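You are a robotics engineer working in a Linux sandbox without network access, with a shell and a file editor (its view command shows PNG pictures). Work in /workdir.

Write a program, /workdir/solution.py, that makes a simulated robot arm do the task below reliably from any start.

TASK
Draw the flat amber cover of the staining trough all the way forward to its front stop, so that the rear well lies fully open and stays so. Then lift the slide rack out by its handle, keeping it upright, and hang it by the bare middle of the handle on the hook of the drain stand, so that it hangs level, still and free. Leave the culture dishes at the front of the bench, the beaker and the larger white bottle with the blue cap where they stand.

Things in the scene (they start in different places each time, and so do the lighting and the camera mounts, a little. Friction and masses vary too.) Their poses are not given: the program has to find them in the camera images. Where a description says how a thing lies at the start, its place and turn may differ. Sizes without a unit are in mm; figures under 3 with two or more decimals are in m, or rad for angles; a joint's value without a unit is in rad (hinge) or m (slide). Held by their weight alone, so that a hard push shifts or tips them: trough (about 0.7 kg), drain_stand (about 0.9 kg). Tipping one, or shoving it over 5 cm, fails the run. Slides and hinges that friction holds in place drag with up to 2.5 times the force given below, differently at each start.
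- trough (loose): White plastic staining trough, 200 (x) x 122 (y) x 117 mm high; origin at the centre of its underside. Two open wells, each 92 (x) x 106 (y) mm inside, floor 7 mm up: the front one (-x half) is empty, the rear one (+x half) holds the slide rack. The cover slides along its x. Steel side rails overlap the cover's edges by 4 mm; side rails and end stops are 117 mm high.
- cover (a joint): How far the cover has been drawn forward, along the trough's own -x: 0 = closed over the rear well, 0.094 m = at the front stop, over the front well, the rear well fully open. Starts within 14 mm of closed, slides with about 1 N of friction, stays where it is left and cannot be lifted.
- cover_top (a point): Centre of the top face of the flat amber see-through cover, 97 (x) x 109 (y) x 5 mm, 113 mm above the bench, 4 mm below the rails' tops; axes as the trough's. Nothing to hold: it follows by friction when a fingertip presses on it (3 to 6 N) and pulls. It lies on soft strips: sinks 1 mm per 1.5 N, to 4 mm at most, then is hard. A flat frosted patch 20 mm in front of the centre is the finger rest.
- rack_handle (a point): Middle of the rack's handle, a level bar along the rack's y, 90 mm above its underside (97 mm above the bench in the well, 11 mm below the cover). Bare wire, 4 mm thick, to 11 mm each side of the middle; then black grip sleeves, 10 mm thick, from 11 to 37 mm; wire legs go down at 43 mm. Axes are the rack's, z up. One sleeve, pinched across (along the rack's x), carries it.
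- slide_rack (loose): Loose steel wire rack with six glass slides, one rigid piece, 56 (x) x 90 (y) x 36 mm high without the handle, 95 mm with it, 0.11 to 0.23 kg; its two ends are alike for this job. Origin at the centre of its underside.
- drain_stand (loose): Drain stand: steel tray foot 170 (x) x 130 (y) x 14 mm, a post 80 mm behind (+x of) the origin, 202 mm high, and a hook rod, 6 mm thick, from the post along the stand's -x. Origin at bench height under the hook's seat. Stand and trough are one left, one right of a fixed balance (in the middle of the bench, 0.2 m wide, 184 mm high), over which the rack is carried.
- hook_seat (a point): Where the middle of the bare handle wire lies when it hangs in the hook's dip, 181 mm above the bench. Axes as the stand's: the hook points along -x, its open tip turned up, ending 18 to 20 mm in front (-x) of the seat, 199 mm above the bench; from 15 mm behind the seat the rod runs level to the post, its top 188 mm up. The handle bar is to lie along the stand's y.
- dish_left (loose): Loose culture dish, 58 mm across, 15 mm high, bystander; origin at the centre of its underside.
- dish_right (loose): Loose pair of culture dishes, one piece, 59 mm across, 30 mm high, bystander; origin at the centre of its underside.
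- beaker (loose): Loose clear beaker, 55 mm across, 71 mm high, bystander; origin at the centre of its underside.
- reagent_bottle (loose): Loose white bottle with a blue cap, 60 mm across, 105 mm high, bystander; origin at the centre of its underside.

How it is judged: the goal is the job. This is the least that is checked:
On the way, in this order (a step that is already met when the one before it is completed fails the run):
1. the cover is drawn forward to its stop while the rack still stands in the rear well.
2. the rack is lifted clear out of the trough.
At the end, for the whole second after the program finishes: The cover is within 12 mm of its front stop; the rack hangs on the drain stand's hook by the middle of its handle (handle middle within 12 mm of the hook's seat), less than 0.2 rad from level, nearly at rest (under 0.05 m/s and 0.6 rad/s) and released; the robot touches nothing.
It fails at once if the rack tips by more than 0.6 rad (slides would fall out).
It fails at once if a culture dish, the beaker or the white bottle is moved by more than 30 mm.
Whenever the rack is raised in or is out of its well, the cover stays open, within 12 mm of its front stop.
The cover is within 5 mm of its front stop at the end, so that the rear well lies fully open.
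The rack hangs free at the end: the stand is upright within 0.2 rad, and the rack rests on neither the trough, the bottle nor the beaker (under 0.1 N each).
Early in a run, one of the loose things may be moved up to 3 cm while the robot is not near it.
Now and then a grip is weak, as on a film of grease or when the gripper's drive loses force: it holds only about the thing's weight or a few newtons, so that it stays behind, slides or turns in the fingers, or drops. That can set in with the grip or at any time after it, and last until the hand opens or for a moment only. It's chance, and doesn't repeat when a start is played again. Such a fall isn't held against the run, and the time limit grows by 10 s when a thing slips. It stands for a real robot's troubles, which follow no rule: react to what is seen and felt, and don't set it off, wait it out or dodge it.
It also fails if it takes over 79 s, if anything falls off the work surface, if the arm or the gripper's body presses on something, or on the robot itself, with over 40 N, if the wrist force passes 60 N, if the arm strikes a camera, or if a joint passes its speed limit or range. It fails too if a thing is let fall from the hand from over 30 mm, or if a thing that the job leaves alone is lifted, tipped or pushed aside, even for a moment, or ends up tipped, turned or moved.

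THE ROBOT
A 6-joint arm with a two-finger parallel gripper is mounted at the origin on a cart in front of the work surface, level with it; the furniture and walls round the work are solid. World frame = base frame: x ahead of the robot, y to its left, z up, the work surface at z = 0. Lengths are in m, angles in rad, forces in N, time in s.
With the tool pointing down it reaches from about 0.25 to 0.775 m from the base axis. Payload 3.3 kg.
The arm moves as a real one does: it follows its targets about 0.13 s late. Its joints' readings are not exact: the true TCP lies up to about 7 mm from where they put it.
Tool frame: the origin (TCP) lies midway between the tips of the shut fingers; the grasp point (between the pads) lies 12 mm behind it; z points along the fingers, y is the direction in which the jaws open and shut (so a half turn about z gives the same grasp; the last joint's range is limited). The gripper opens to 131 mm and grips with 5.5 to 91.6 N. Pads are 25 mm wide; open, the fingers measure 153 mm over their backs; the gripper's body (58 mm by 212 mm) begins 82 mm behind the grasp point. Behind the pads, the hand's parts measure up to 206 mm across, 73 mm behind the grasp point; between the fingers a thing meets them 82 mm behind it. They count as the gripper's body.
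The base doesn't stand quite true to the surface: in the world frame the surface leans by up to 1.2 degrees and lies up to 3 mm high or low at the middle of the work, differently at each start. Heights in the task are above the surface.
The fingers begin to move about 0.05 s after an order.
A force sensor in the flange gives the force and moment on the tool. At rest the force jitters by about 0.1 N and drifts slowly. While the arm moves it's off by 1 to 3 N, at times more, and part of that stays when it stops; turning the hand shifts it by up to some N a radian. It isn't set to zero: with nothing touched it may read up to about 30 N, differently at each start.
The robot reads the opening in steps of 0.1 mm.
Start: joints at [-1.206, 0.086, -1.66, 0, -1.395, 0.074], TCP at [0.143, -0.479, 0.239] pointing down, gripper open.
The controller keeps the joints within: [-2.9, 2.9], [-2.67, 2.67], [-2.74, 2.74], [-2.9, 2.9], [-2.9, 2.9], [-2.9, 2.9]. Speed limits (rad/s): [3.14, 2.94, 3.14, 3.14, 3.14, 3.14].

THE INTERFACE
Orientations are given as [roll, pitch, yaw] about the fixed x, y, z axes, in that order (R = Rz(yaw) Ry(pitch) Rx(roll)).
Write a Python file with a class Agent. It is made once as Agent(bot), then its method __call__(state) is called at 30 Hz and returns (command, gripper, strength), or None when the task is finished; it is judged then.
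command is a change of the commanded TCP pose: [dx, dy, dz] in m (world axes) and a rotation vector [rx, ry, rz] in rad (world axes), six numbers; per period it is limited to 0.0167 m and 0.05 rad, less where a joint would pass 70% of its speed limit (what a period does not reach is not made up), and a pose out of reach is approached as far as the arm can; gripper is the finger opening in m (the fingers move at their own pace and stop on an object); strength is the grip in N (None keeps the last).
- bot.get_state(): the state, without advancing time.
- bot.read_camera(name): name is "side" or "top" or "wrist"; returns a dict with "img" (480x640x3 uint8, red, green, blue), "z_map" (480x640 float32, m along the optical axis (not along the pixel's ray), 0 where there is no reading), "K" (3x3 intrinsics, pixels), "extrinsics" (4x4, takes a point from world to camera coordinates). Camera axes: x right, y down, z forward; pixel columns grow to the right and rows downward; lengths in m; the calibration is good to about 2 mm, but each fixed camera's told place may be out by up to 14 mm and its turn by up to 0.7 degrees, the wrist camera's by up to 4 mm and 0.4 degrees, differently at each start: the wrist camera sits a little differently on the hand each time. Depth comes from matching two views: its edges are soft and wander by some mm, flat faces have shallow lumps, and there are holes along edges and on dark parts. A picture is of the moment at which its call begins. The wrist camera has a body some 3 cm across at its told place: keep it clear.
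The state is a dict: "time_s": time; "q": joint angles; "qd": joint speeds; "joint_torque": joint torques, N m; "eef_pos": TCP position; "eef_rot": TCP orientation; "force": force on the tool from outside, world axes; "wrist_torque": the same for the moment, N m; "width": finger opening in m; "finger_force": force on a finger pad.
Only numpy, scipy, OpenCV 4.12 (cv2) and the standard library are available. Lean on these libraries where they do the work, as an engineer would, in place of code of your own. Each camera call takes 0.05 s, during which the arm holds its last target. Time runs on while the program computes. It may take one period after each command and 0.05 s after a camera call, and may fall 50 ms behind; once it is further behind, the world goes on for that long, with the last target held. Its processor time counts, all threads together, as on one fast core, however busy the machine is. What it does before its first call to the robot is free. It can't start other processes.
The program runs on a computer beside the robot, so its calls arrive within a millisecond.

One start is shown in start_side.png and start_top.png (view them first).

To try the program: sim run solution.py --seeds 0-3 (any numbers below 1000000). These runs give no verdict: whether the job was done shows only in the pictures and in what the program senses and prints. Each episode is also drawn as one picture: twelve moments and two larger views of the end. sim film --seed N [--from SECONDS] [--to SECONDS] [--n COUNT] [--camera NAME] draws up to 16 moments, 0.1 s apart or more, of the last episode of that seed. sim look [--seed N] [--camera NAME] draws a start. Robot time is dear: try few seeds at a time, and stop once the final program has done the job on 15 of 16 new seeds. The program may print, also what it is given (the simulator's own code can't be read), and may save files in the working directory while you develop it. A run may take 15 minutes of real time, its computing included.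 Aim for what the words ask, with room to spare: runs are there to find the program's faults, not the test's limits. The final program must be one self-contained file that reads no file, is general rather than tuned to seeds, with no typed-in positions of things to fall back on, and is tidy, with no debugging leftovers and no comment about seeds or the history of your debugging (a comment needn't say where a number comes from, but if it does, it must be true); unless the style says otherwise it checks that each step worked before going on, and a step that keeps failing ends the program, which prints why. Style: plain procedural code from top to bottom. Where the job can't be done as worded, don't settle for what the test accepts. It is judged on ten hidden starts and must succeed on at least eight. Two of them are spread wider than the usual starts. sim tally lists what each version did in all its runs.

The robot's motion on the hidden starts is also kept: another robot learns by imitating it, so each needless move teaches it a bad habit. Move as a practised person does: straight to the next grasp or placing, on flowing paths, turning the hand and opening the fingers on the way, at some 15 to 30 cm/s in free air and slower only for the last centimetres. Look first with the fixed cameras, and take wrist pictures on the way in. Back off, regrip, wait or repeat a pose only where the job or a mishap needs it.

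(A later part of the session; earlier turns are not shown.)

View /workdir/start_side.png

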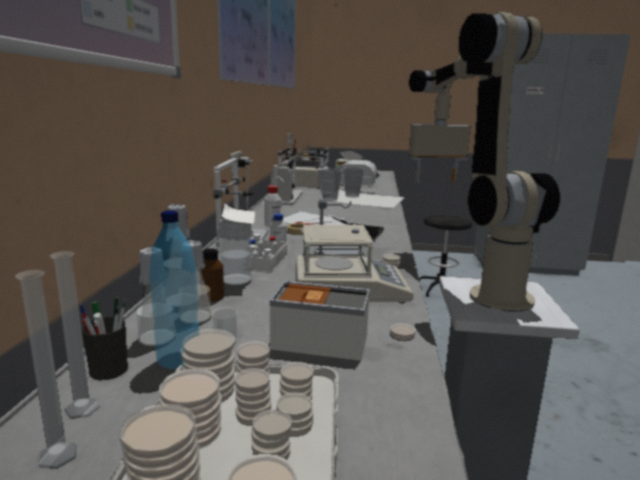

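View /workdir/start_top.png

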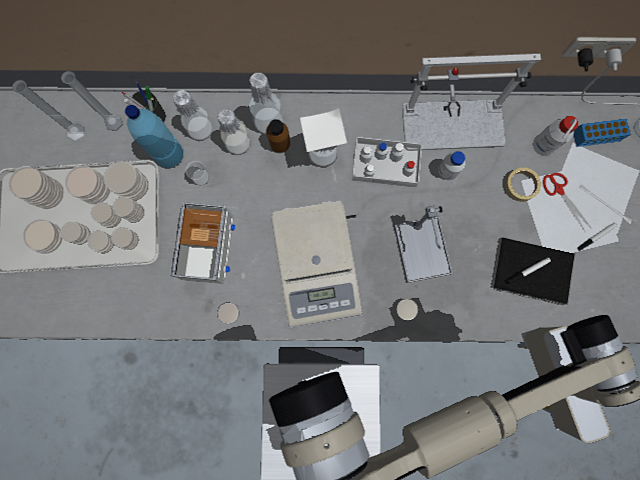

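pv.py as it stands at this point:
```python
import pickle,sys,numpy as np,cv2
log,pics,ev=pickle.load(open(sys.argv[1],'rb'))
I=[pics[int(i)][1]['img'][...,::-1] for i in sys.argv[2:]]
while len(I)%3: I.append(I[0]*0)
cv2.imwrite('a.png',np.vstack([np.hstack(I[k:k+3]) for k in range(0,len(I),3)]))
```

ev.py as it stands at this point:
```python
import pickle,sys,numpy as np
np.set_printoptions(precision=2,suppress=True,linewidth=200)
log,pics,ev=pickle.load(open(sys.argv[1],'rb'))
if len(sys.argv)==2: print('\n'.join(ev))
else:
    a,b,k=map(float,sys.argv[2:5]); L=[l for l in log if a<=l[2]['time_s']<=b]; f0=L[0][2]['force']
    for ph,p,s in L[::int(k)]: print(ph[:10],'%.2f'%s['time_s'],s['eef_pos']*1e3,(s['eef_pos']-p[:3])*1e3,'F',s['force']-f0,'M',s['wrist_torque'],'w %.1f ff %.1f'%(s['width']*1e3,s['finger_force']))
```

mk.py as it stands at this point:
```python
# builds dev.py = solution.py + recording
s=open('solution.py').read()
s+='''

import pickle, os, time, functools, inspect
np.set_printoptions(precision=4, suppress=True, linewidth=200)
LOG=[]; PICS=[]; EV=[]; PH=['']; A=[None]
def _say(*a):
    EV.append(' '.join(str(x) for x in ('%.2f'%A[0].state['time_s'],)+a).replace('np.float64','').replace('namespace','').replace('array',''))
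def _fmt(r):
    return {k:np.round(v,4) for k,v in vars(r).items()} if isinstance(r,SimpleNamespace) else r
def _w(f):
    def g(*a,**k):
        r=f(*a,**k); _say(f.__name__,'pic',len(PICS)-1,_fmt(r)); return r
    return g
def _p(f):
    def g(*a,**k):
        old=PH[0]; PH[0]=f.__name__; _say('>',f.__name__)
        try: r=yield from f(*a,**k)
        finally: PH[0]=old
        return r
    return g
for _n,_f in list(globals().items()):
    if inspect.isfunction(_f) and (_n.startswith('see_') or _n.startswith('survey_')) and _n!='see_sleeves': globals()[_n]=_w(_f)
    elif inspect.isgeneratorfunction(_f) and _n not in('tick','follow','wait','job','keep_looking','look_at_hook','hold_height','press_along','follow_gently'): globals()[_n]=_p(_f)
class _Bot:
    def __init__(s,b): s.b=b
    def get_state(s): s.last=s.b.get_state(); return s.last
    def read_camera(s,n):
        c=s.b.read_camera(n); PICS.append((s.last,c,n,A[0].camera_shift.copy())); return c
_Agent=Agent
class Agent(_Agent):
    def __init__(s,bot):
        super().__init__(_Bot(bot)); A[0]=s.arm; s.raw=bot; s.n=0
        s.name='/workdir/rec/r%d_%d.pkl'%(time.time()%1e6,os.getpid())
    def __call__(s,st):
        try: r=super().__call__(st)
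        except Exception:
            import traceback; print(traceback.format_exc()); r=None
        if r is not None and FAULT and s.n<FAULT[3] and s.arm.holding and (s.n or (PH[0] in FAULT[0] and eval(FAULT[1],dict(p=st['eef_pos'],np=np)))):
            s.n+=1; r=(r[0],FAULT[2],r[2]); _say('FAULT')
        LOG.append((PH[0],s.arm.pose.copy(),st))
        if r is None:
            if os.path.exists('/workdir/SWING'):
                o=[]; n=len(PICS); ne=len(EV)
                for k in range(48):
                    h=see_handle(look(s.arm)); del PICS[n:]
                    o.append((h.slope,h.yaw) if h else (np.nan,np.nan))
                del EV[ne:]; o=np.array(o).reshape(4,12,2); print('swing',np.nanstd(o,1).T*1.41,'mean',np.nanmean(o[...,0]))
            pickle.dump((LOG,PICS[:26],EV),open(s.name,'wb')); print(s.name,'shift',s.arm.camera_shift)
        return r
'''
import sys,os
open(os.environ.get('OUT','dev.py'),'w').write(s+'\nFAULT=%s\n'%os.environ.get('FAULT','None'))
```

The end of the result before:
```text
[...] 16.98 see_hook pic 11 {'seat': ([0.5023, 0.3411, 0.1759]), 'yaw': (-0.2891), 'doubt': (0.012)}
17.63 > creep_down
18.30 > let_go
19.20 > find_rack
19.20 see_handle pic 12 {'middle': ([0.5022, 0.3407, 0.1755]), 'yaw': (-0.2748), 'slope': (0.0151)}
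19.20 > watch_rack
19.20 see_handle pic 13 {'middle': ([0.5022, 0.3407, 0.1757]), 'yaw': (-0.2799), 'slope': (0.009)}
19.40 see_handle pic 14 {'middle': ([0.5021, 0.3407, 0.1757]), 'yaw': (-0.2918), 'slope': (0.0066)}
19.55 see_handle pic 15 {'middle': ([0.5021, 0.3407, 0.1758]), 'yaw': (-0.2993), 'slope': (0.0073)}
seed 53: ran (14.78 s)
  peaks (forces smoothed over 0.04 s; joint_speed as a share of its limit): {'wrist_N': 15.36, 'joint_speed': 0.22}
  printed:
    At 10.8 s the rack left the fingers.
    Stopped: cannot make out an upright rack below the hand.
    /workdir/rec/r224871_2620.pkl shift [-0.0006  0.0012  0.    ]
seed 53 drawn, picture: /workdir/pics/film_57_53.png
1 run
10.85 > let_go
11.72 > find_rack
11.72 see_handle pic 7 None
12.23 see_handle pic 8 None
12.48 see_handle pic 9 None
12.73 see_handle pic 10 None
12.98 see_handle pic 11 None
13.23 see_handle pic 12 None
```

```bash
cd /workdir; python3 pv.py rec/*2628.pkl 8 9 12; cp a.png b.png; python3 pv.py rec/*2620.pkl 7 8 12; python3 -c "
import cv2,numpy as np
cv2.imwrite('a.png',np.vstack([cv2.imread('b.png'),cv2.imread('a.png')]))"
```

View /workdir/a.png

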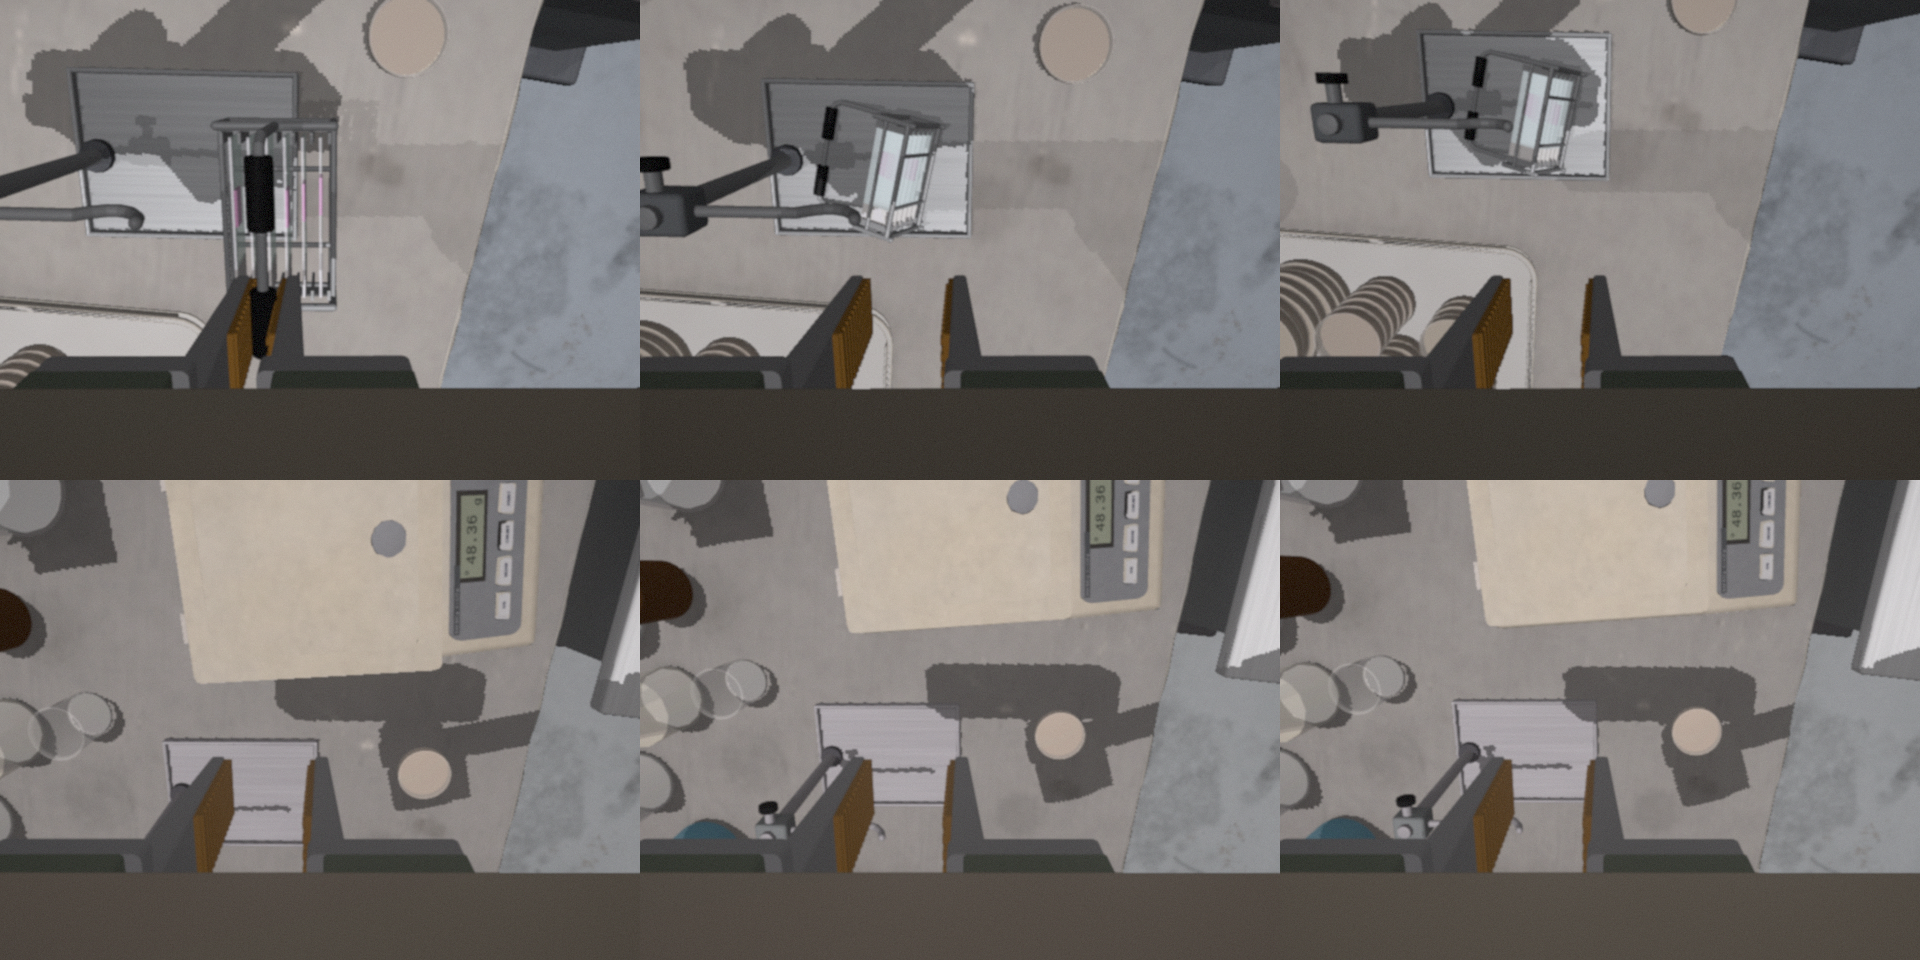

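```bash
cd /workdir; sed -i "s/dict(p=st\['eef_pos'\],np=np)/dict(p=st['eef_pos'],np=np,t=st['time_s'],hk=[float(e.split()[0]) for e in EV if 'see_hook' in e and '{' in e])/" mk.py
t(){ FAULT="$2" OUT=f$1.py python3 mk.py; sim run f$1.py --seeds $1-$1 > o$1.txt; }
t 54 "(('carry',),'len(hk)==2 and t>hk[1]+0.42',0.014,4)" &
t 55 "(('carry',),'len(hk)==2 and t>hk[1]+0.36',0.014,4)" &
t 53 "(('carry',),'0.21<abs(p[1])<0.24',0.014,4)" &
wait
for i in 54 55 53; do cat o$i.txt; python3 ev.py $(grep -o 'rec/r[0-9_]*.pkl' o$i.txt) | sed -n '/FAULT/,$p' | grep -v FAULT | cut -c1-150 | head -16; done
```

```text
seed 54: ran (29.58 s, 0.05 s of it while the program computed)
  peaks (forces smoothed over 0.04 s; joint_speed as a share of its limit): {'wrist_N': 15.21, 'joint_speed': 0.27}
  printed:
    At 13.2 s the rack left the fingers.
    The cover is open and the rack hangs still on the hook.
    /workdir/rec/r224966_2783.pkl shift [-0.0002  0.0025  0.    ]
seed 54 drawn, picture: /workdir/pics/film_61_54.png
1 run
13.20 > let_go
14.10 > find_rack
14.10 see_handle pic 10 {'middle': ([0.392 , 0.3383, 0.0976]), 'yaw': (0.2727), 'slope': (0.0826)}
14.10 > grip
17.22 > lift
18.12 see_held_handle pic 11 {'middle': ([ 0.0229, -0.    , -0.0027]), 'slope': (0.5576)}
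18.63 > carry
19.40 see_held_handle pic 12 {'middle': ([ 0.0233,  0.    , -0.0035]), 'slope': (0.582)}
19.40 see_hook pic 12 {'seat': ([0.4262, 0.2858, 0.184 ]), 'yaw': (-0.2397), 'doubt': (0.012)}
20.18 see_held_handle pic 13 {'middle': ([ 0.023 , -0.0001, -0.003 ]), 'slope': (0.5628)}
20.18 see_hook pic 13 {'seat': ([0.4279, 0.2891, 0.1808]), 'yaw': (-0.2673), 'doubt': (0.012)}
21.03 > hang
21.03 see_held_handle pic 14 {'middle': ([ 0.0233,  0.0001, -0.0039]), 'slope': (0.5794)}
21.03 see_hook pic 14 {'seat': ([0.4274, 0.2891, 0.1813]), 'yaw': (-0.2464), 'doubt': (0.012)}
21.68 > creep_down
22.38 > let_go
seed 55: ran (25.54 s, 0.07 s of it while the program computed)
  peaks (forces smoothed over 0.04 s; joint_speed as a share of its limit): {'wrist_N': 14.8, 'joint_speed': 0.3}
  printed:
    At 13.0 s the rack left the fingers.
    The cover is open and the rack hangs still on the hook.
    /workdir/rec/r224966_2788.pkl shift [-0.0019  0.0014  0.    ]
seed 55 drawn, picture: /workdir/pics/film_63_55.png
1 run
12.98 > let_go
13.88 > find_rack
13.88 see_handle pic 9 {'middle': ([0.4207, 0.3635, 0.0958]), 'yaw': (0.736), 'slope': (0.0527)}
13.88 > grip
17.00 > lift
17.90 see_held_handle pic 10 {'middle': ([ 0.0237,  0.0002, -0.0022]), 'slope': (0.5116)}
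18.42 > carry
19.12 see_held_handle pic 11 {'middle': ([ 0.0242,  0.0002, -0.0028]), 'slope': (0.539)}
19.12 see_hook pic 11 {'seat': ([0.4392, 0.3471, 0.179 ]), 'yaw': (0.233), 'doubt': (0.012)}
19.93 see_held_handle pic 12 {'middle': ([ 0.0237,  0.0002, -0.0018]), 'slope': (0.5049)}
19.93 see_hook pic 12 {'seat': ([0.4394, 0.3487, 0.1796]), 'yaw': (0.2286), 'doubt': (0.012)}
20.78 > hang
20.78 see_held_handle pic 13 {'middle': ([ 0.024 ,  0.0002, -0.0022]), 'slope': (0.5187)}
20.78 see_hook pic 13 {'seat': ([0.4396, 0.3486, 0.1806]), 'yaw': (0.2292), 'doubt': (0.012)}
21.43 > creep_down
22.17 > let_go
seed 53: ran (22.7 s)
  peaks (forces smoothed over 0.04 s; joint_speed as a share of its limit): {'wrist_N': 15.36, 'joint_speed': 0.24}
  printed:
    At 9.9 s the rack left the fingers.
    The cover is open and the rack hangs still on the hook.
    /workdir/rec/r224966_2785.pkl shift [-0.0006  0.0012  0.    ]
seed 53 drawn, picture: /workdir/pics/film_62_53.png
1 run
9.92 > let_go
10.82 > find_rack
10.82 see_handle pic 7 {'middle': ([ 0.5415, -0.175 ,  0.086 ]), 'yaw': (0.3312), 'slope': (-0.001)}
10.82 > grip
13.73 > lift
14.40 see_held_handle pic 8 {'middle': ([ 0.0255,  0.0002, -0.0162]), 'slope': (-0.0052)}
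15.05 > carry
17.02 see_held_handle pic 9 {'middle': ([ 0.0254,  0.0003, -0.0163]), 'slope': (-0.0042)}
17.02 see_hook pic 9 {'seat': ([0.5151, 0.2913, 0.1749]), 'yaw': (0.1351), 'doubt': (0.012)}
17.90 see_held_handle pic 10 {'middle': ([ 0.0253,  0.0002, -0.0159]), 'slope': (-0.0209)}
17.90 see_hook pic 10 {'seat': ([0.5148, 0.2907, 0.175 ]), 'yaw': (0.0819), 'doubt': (0.012)}
18.75 > hang
18.75 see_held_handle pic 11 {'middle': ([ 0.0253,  0.0002, -0.0162]), 'slope': (0.0009)}
18.75 see_hook pic 11 {'seat': ([0.5149, 0.2909, 0.1757]), 'yaw': (0.0625), 'doubt': (0.012)}
19.40 > creep_down
20.10 > let_go
```

```bash
cd /workdir; python3 - <<'E'
import re
s=open('solution.py').read()
for n in set(re.findall(r'^([A-Z_]+) =',s,re.M))|set(re.findall(r'^def (\w+)',s,re.M)):
    if len(re.findall(r'\b'+n+r'\b',s))<2: print('unused',n)
print(max(map(len,s.splitlines())),len(s.splitlines()))
E
sim run solution.py --seeds 100-115 | tee final.txt | grep -v 'printed:\|drawn'; sim tally | tail -4
```

```text
113 768
seed 100: ran (19.1 s)
  peaks (forces smoothed over 0.04 s; joint_speed as a share of its limit): {'wrist_N': 17.14, 'joint_speed': 0.34}
    The cover is open and the rack hangs still on the hook.
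seed 101: ran (16.97 s)
  peaks (forces smoothed over 0.04 s; joint_speed as a share of its limit): {'wrist_N': 15.58, 'joint_speed': 0.24}
    The cover is open and the rack hangs still on the hook.
seed 102: ran (18.63 s)
  peaks (forces smoothed over 0.04 s; joint_speed as a share of its limit): {'wrist_N': 14.2, 'joint_speed': 0.34}
    The cover is open and the rack hangs still on the hook.
seed 103: ran (17.37 s)
  peaks (forces smoothed over 0.04 s; joint_speed as a share of its limit): {'wrist_N': 18.36, 'joint_speed': 0.25}
    The cover is open and the rack hangs still on the hook.
seed 104: ran (18.87 s)
  peaks (forces smoothed over 0.04 s; joint_speed as a share of its limit): {'wrist_N': 14.34, 'joint_speed': 0.34}
    The cover is open and the rack hangs still on the hook.
seed 105: ran (19.2 s)
  peaks (forces smoothed over 0.04 s; joint_speed as a share of its limit): {'wrist_N': 16.37, 'joint_speed': 0.27}
    The cover is open and the rack hangs still on the hook.
seed 106: ran (17.48 s)
  peaks (forces smoothed over 0.04 s; joint_speed as a share of its limit): {'wrist_N': 16.05, 'joint_speed': 0.24}
    The cover is open and the rack hangs still on the hook.
seed 107: ran (19.07 s)
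  peaks (forces smoothed over 0.04 s; joint_speed as a share of its limit): {'wrist_N': 16.53, 'joint_speed': 0.27}
    The cover is open and the rack hangs still on the hook.
seed 108: ran (19.47 s)
  peaks (forces smoothed over 0.04 s; joint_speed as a share of its limit): {'wrist_N': 17.47, 'joint_speed': 0.31}
    The cover is open and the rack hangs still on the hook.
seed 109: ran (17.37 s)
  peaks (forces smoothed over 0.04 s; joint_speed as a share of its limit): {'wrist_N': 15.68, 'joint_speed': 0.26}
    The cover is open and the rack hangs still on the hook.
seed 110: ran (16.87 s)
  peaks (forces smoothed over 0.04 s; joint_speed as a share of its limit): {'wrist_N': 15.89, 'joint_speed': 0.26}
    The cover is open and the rack hangs still on the hook.
seed 111: ran (18.9 s)
  peaks (forces smoothed over 0.04 s; joint_speed as a share of its limit): {'wrist_N': 15.32, 'joint_speed': 0.29}
    The cover is open and the rack hangs still on the hook.
seed 112: ran (19.0 s)
  peaks (forces smoothed over 0.04 s; joint_speed as a share of its limit): {'wrist_N': 16.1, 'joint_speed': 0.31}
    The cover is open and the rack hangs still on the hook.
seed 113: ran (18.82 s)
  peaks (forces smoothed over 0.04 s; joint_speed as a share of its limit): {'wrist_N': 14.61, 'joint_speed': 0.29}
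    The cover is open and the rack hangs still on the hook.
seed 114: ran (16.77 s)
  peaks (forces smoothed over 0.04 s; joint_speed as a share of its limit): {'wrist_N': 16.08, 'joint_speed': 0.22}
    The cover is open and the rack hangs still on the hook.
seed 115: ran (16.93 s)
  peaks (forces smoothed over 0.04 s; joint_speed as a share of its limit): {'wrist_N': 15.28, 'joint_speed': 0.23}
    The cover is open and the rack hangs still on the hook.
16 run
version 21, f53.py: 1 runs, on seeds 53; peak wrist force 15 N, highest fall 71 mm, largest shift of a thing to be left alone 0 mm
version 22, f55.py: 1 runs, on seeds 55; peak wrist force 15 N, highest fall 84 mm, largest shift of a thing to be left alone 0 mm
version 23, f54.py: 1 runs, on seeds 54; peak wrist force 15 N, highest fall 95 mm, largest shift of a thing to be left alone 0 mm
version 24, solution.py as it stands: 16 runs, on seeds 100-115; peak wrist force 18 N, highest fall 0 mm, largest shift of a thing to be left alone 0 mm
```

```bash
cd /workdir; python3 - <<'E'
import re,cv2,numpy as np
F=re.findall(r'picture: (\S+)',open('final.txt').read()); I=[]
for f in F:
    im=cv2.imread(f); h=im.shape[0]; I.append(cv2.resize(np.hstack([im[h-450:h-60,50:500],im[h-360:h-100,720:1110].repeat(3,0).repeat(3,1)[::2,::2]]),None,fx=.48,fy=.48,interpolation=cv2.INTER_AREA))
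cv2.imwrite('a.png',np.vstack([np.hstack(I[k:k+4]) for k in range(0,16,4)]))
E
sim tally | cut -c1-190; sim film --seed 103 --from 11 --to 17 --n 12 --camera side
```

View /workdir/a.png

```text
versions 1-12: 49 runs
version 13, f30.py: 1 runs, on seeds 30; peak wrist force 14 N, highest fall 0 mm, largest shift of a thing to be left alone 0 mm
version 14, f35.py: 1 runs, on seeds 35; peak wrist force 16 N, highest fall 0 mm, largest shift of a thing to be left alone 0 mm
version 15, f34.py: 1 runs, on seeds 34; peak wrist force 16 N, highest fall 0 mm, largest shift of a thing to be left alone 0 mm
version 16, dev.py: 4 runs, on seeds 40-43; peak wrist force 17 N, highest fall 0 mm, largest shift of a thing to be left alone 0 mm
version 17, f53.py: 1 runs, on seeds 53; peak wrist force 15 N, highest fall 119 mm, largest shift of a thing to be left alone 0 mm
version 18, f51.py: 1 runs, on seeds 51; peak wrist force 17 N, highest fall 84 mm, largest shift of a thing to be left alone 0 mm
version 19, f52.py: 1 runs, on seeds 52; peak wrist force 16 N, highest fall 0 mm, largest shift of a thing to be left alone 0 mm
version 20, f50.py: 1 runs, on seeds 50; peak wrist force 17 N, highest fall 114 mm, largest shift of a thing to be left alone 0 mm
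version 21, f53.py: 1 runs, on seeds 53; peak wrist force 15 N, highest fall 71 mm, largest shift of a thing to be left alone 0 mm
version 22, f55.py: 1 runs, on seeds 55; peak wrist force 15 N, highest fall 84 mm, largest shift of a thing to be left alone 0 mm
version 23, f54.py: 1 runs, on seeds 54; peak wrist force 15 N, highest fall 95 mm, largest shift of a thing to be left alone 0 mm
version 24, solution.py as it stands: 16 runs, on seeds 100-115; peak wrist force 18 N, highest fall 0 mm, largest shift of a thing to be left alone 0 mm
picture: /workdir/pics/part_1_103.png
```

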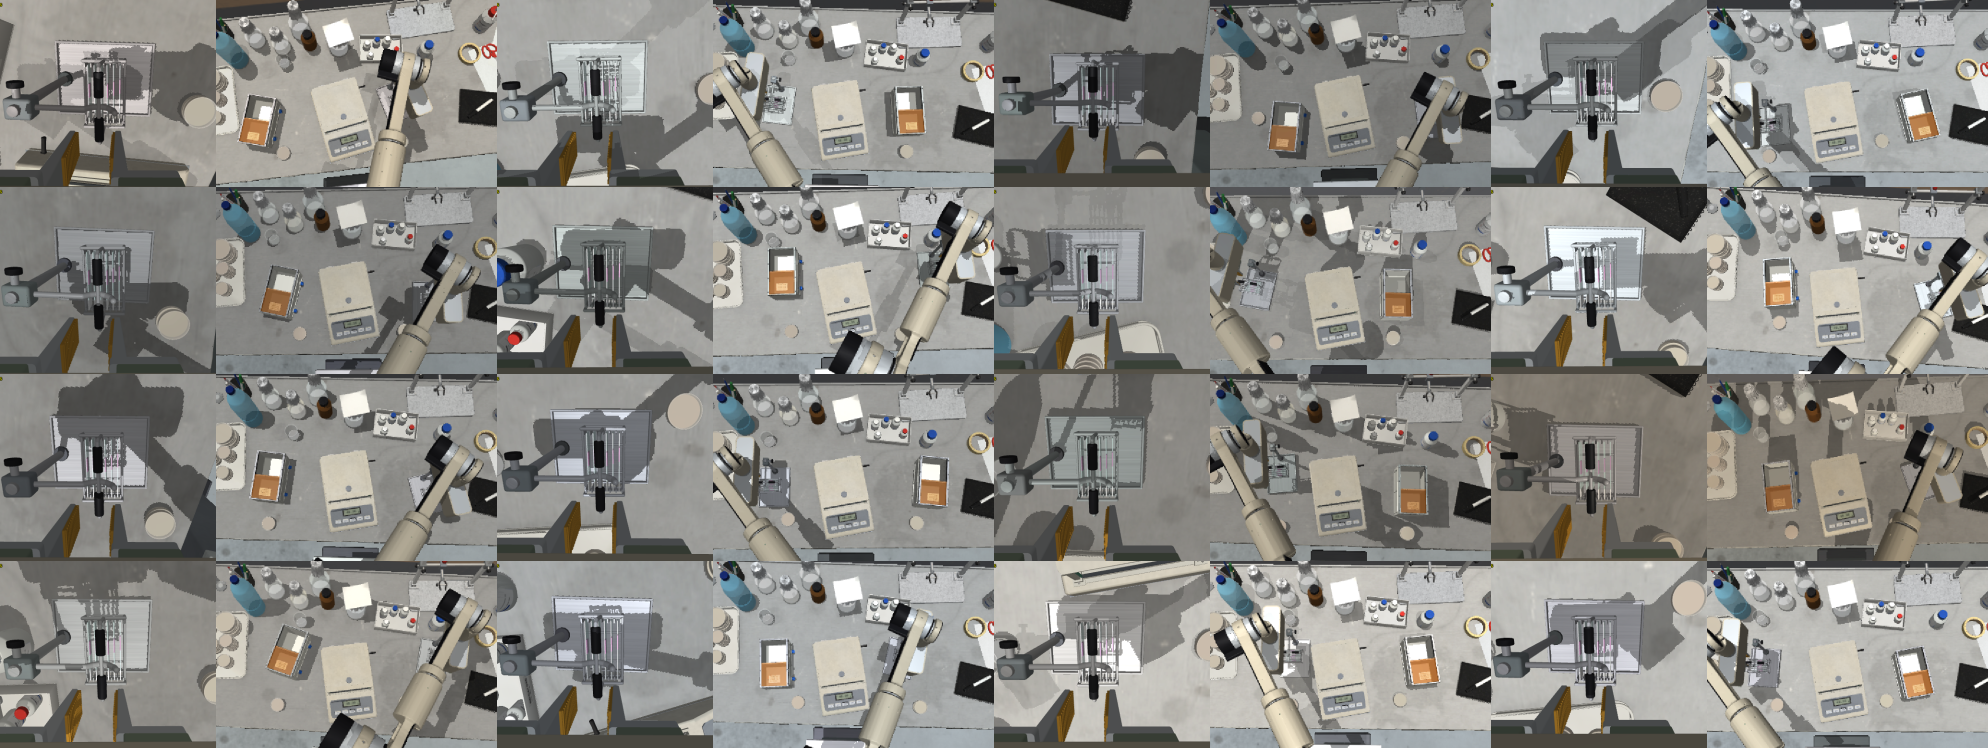

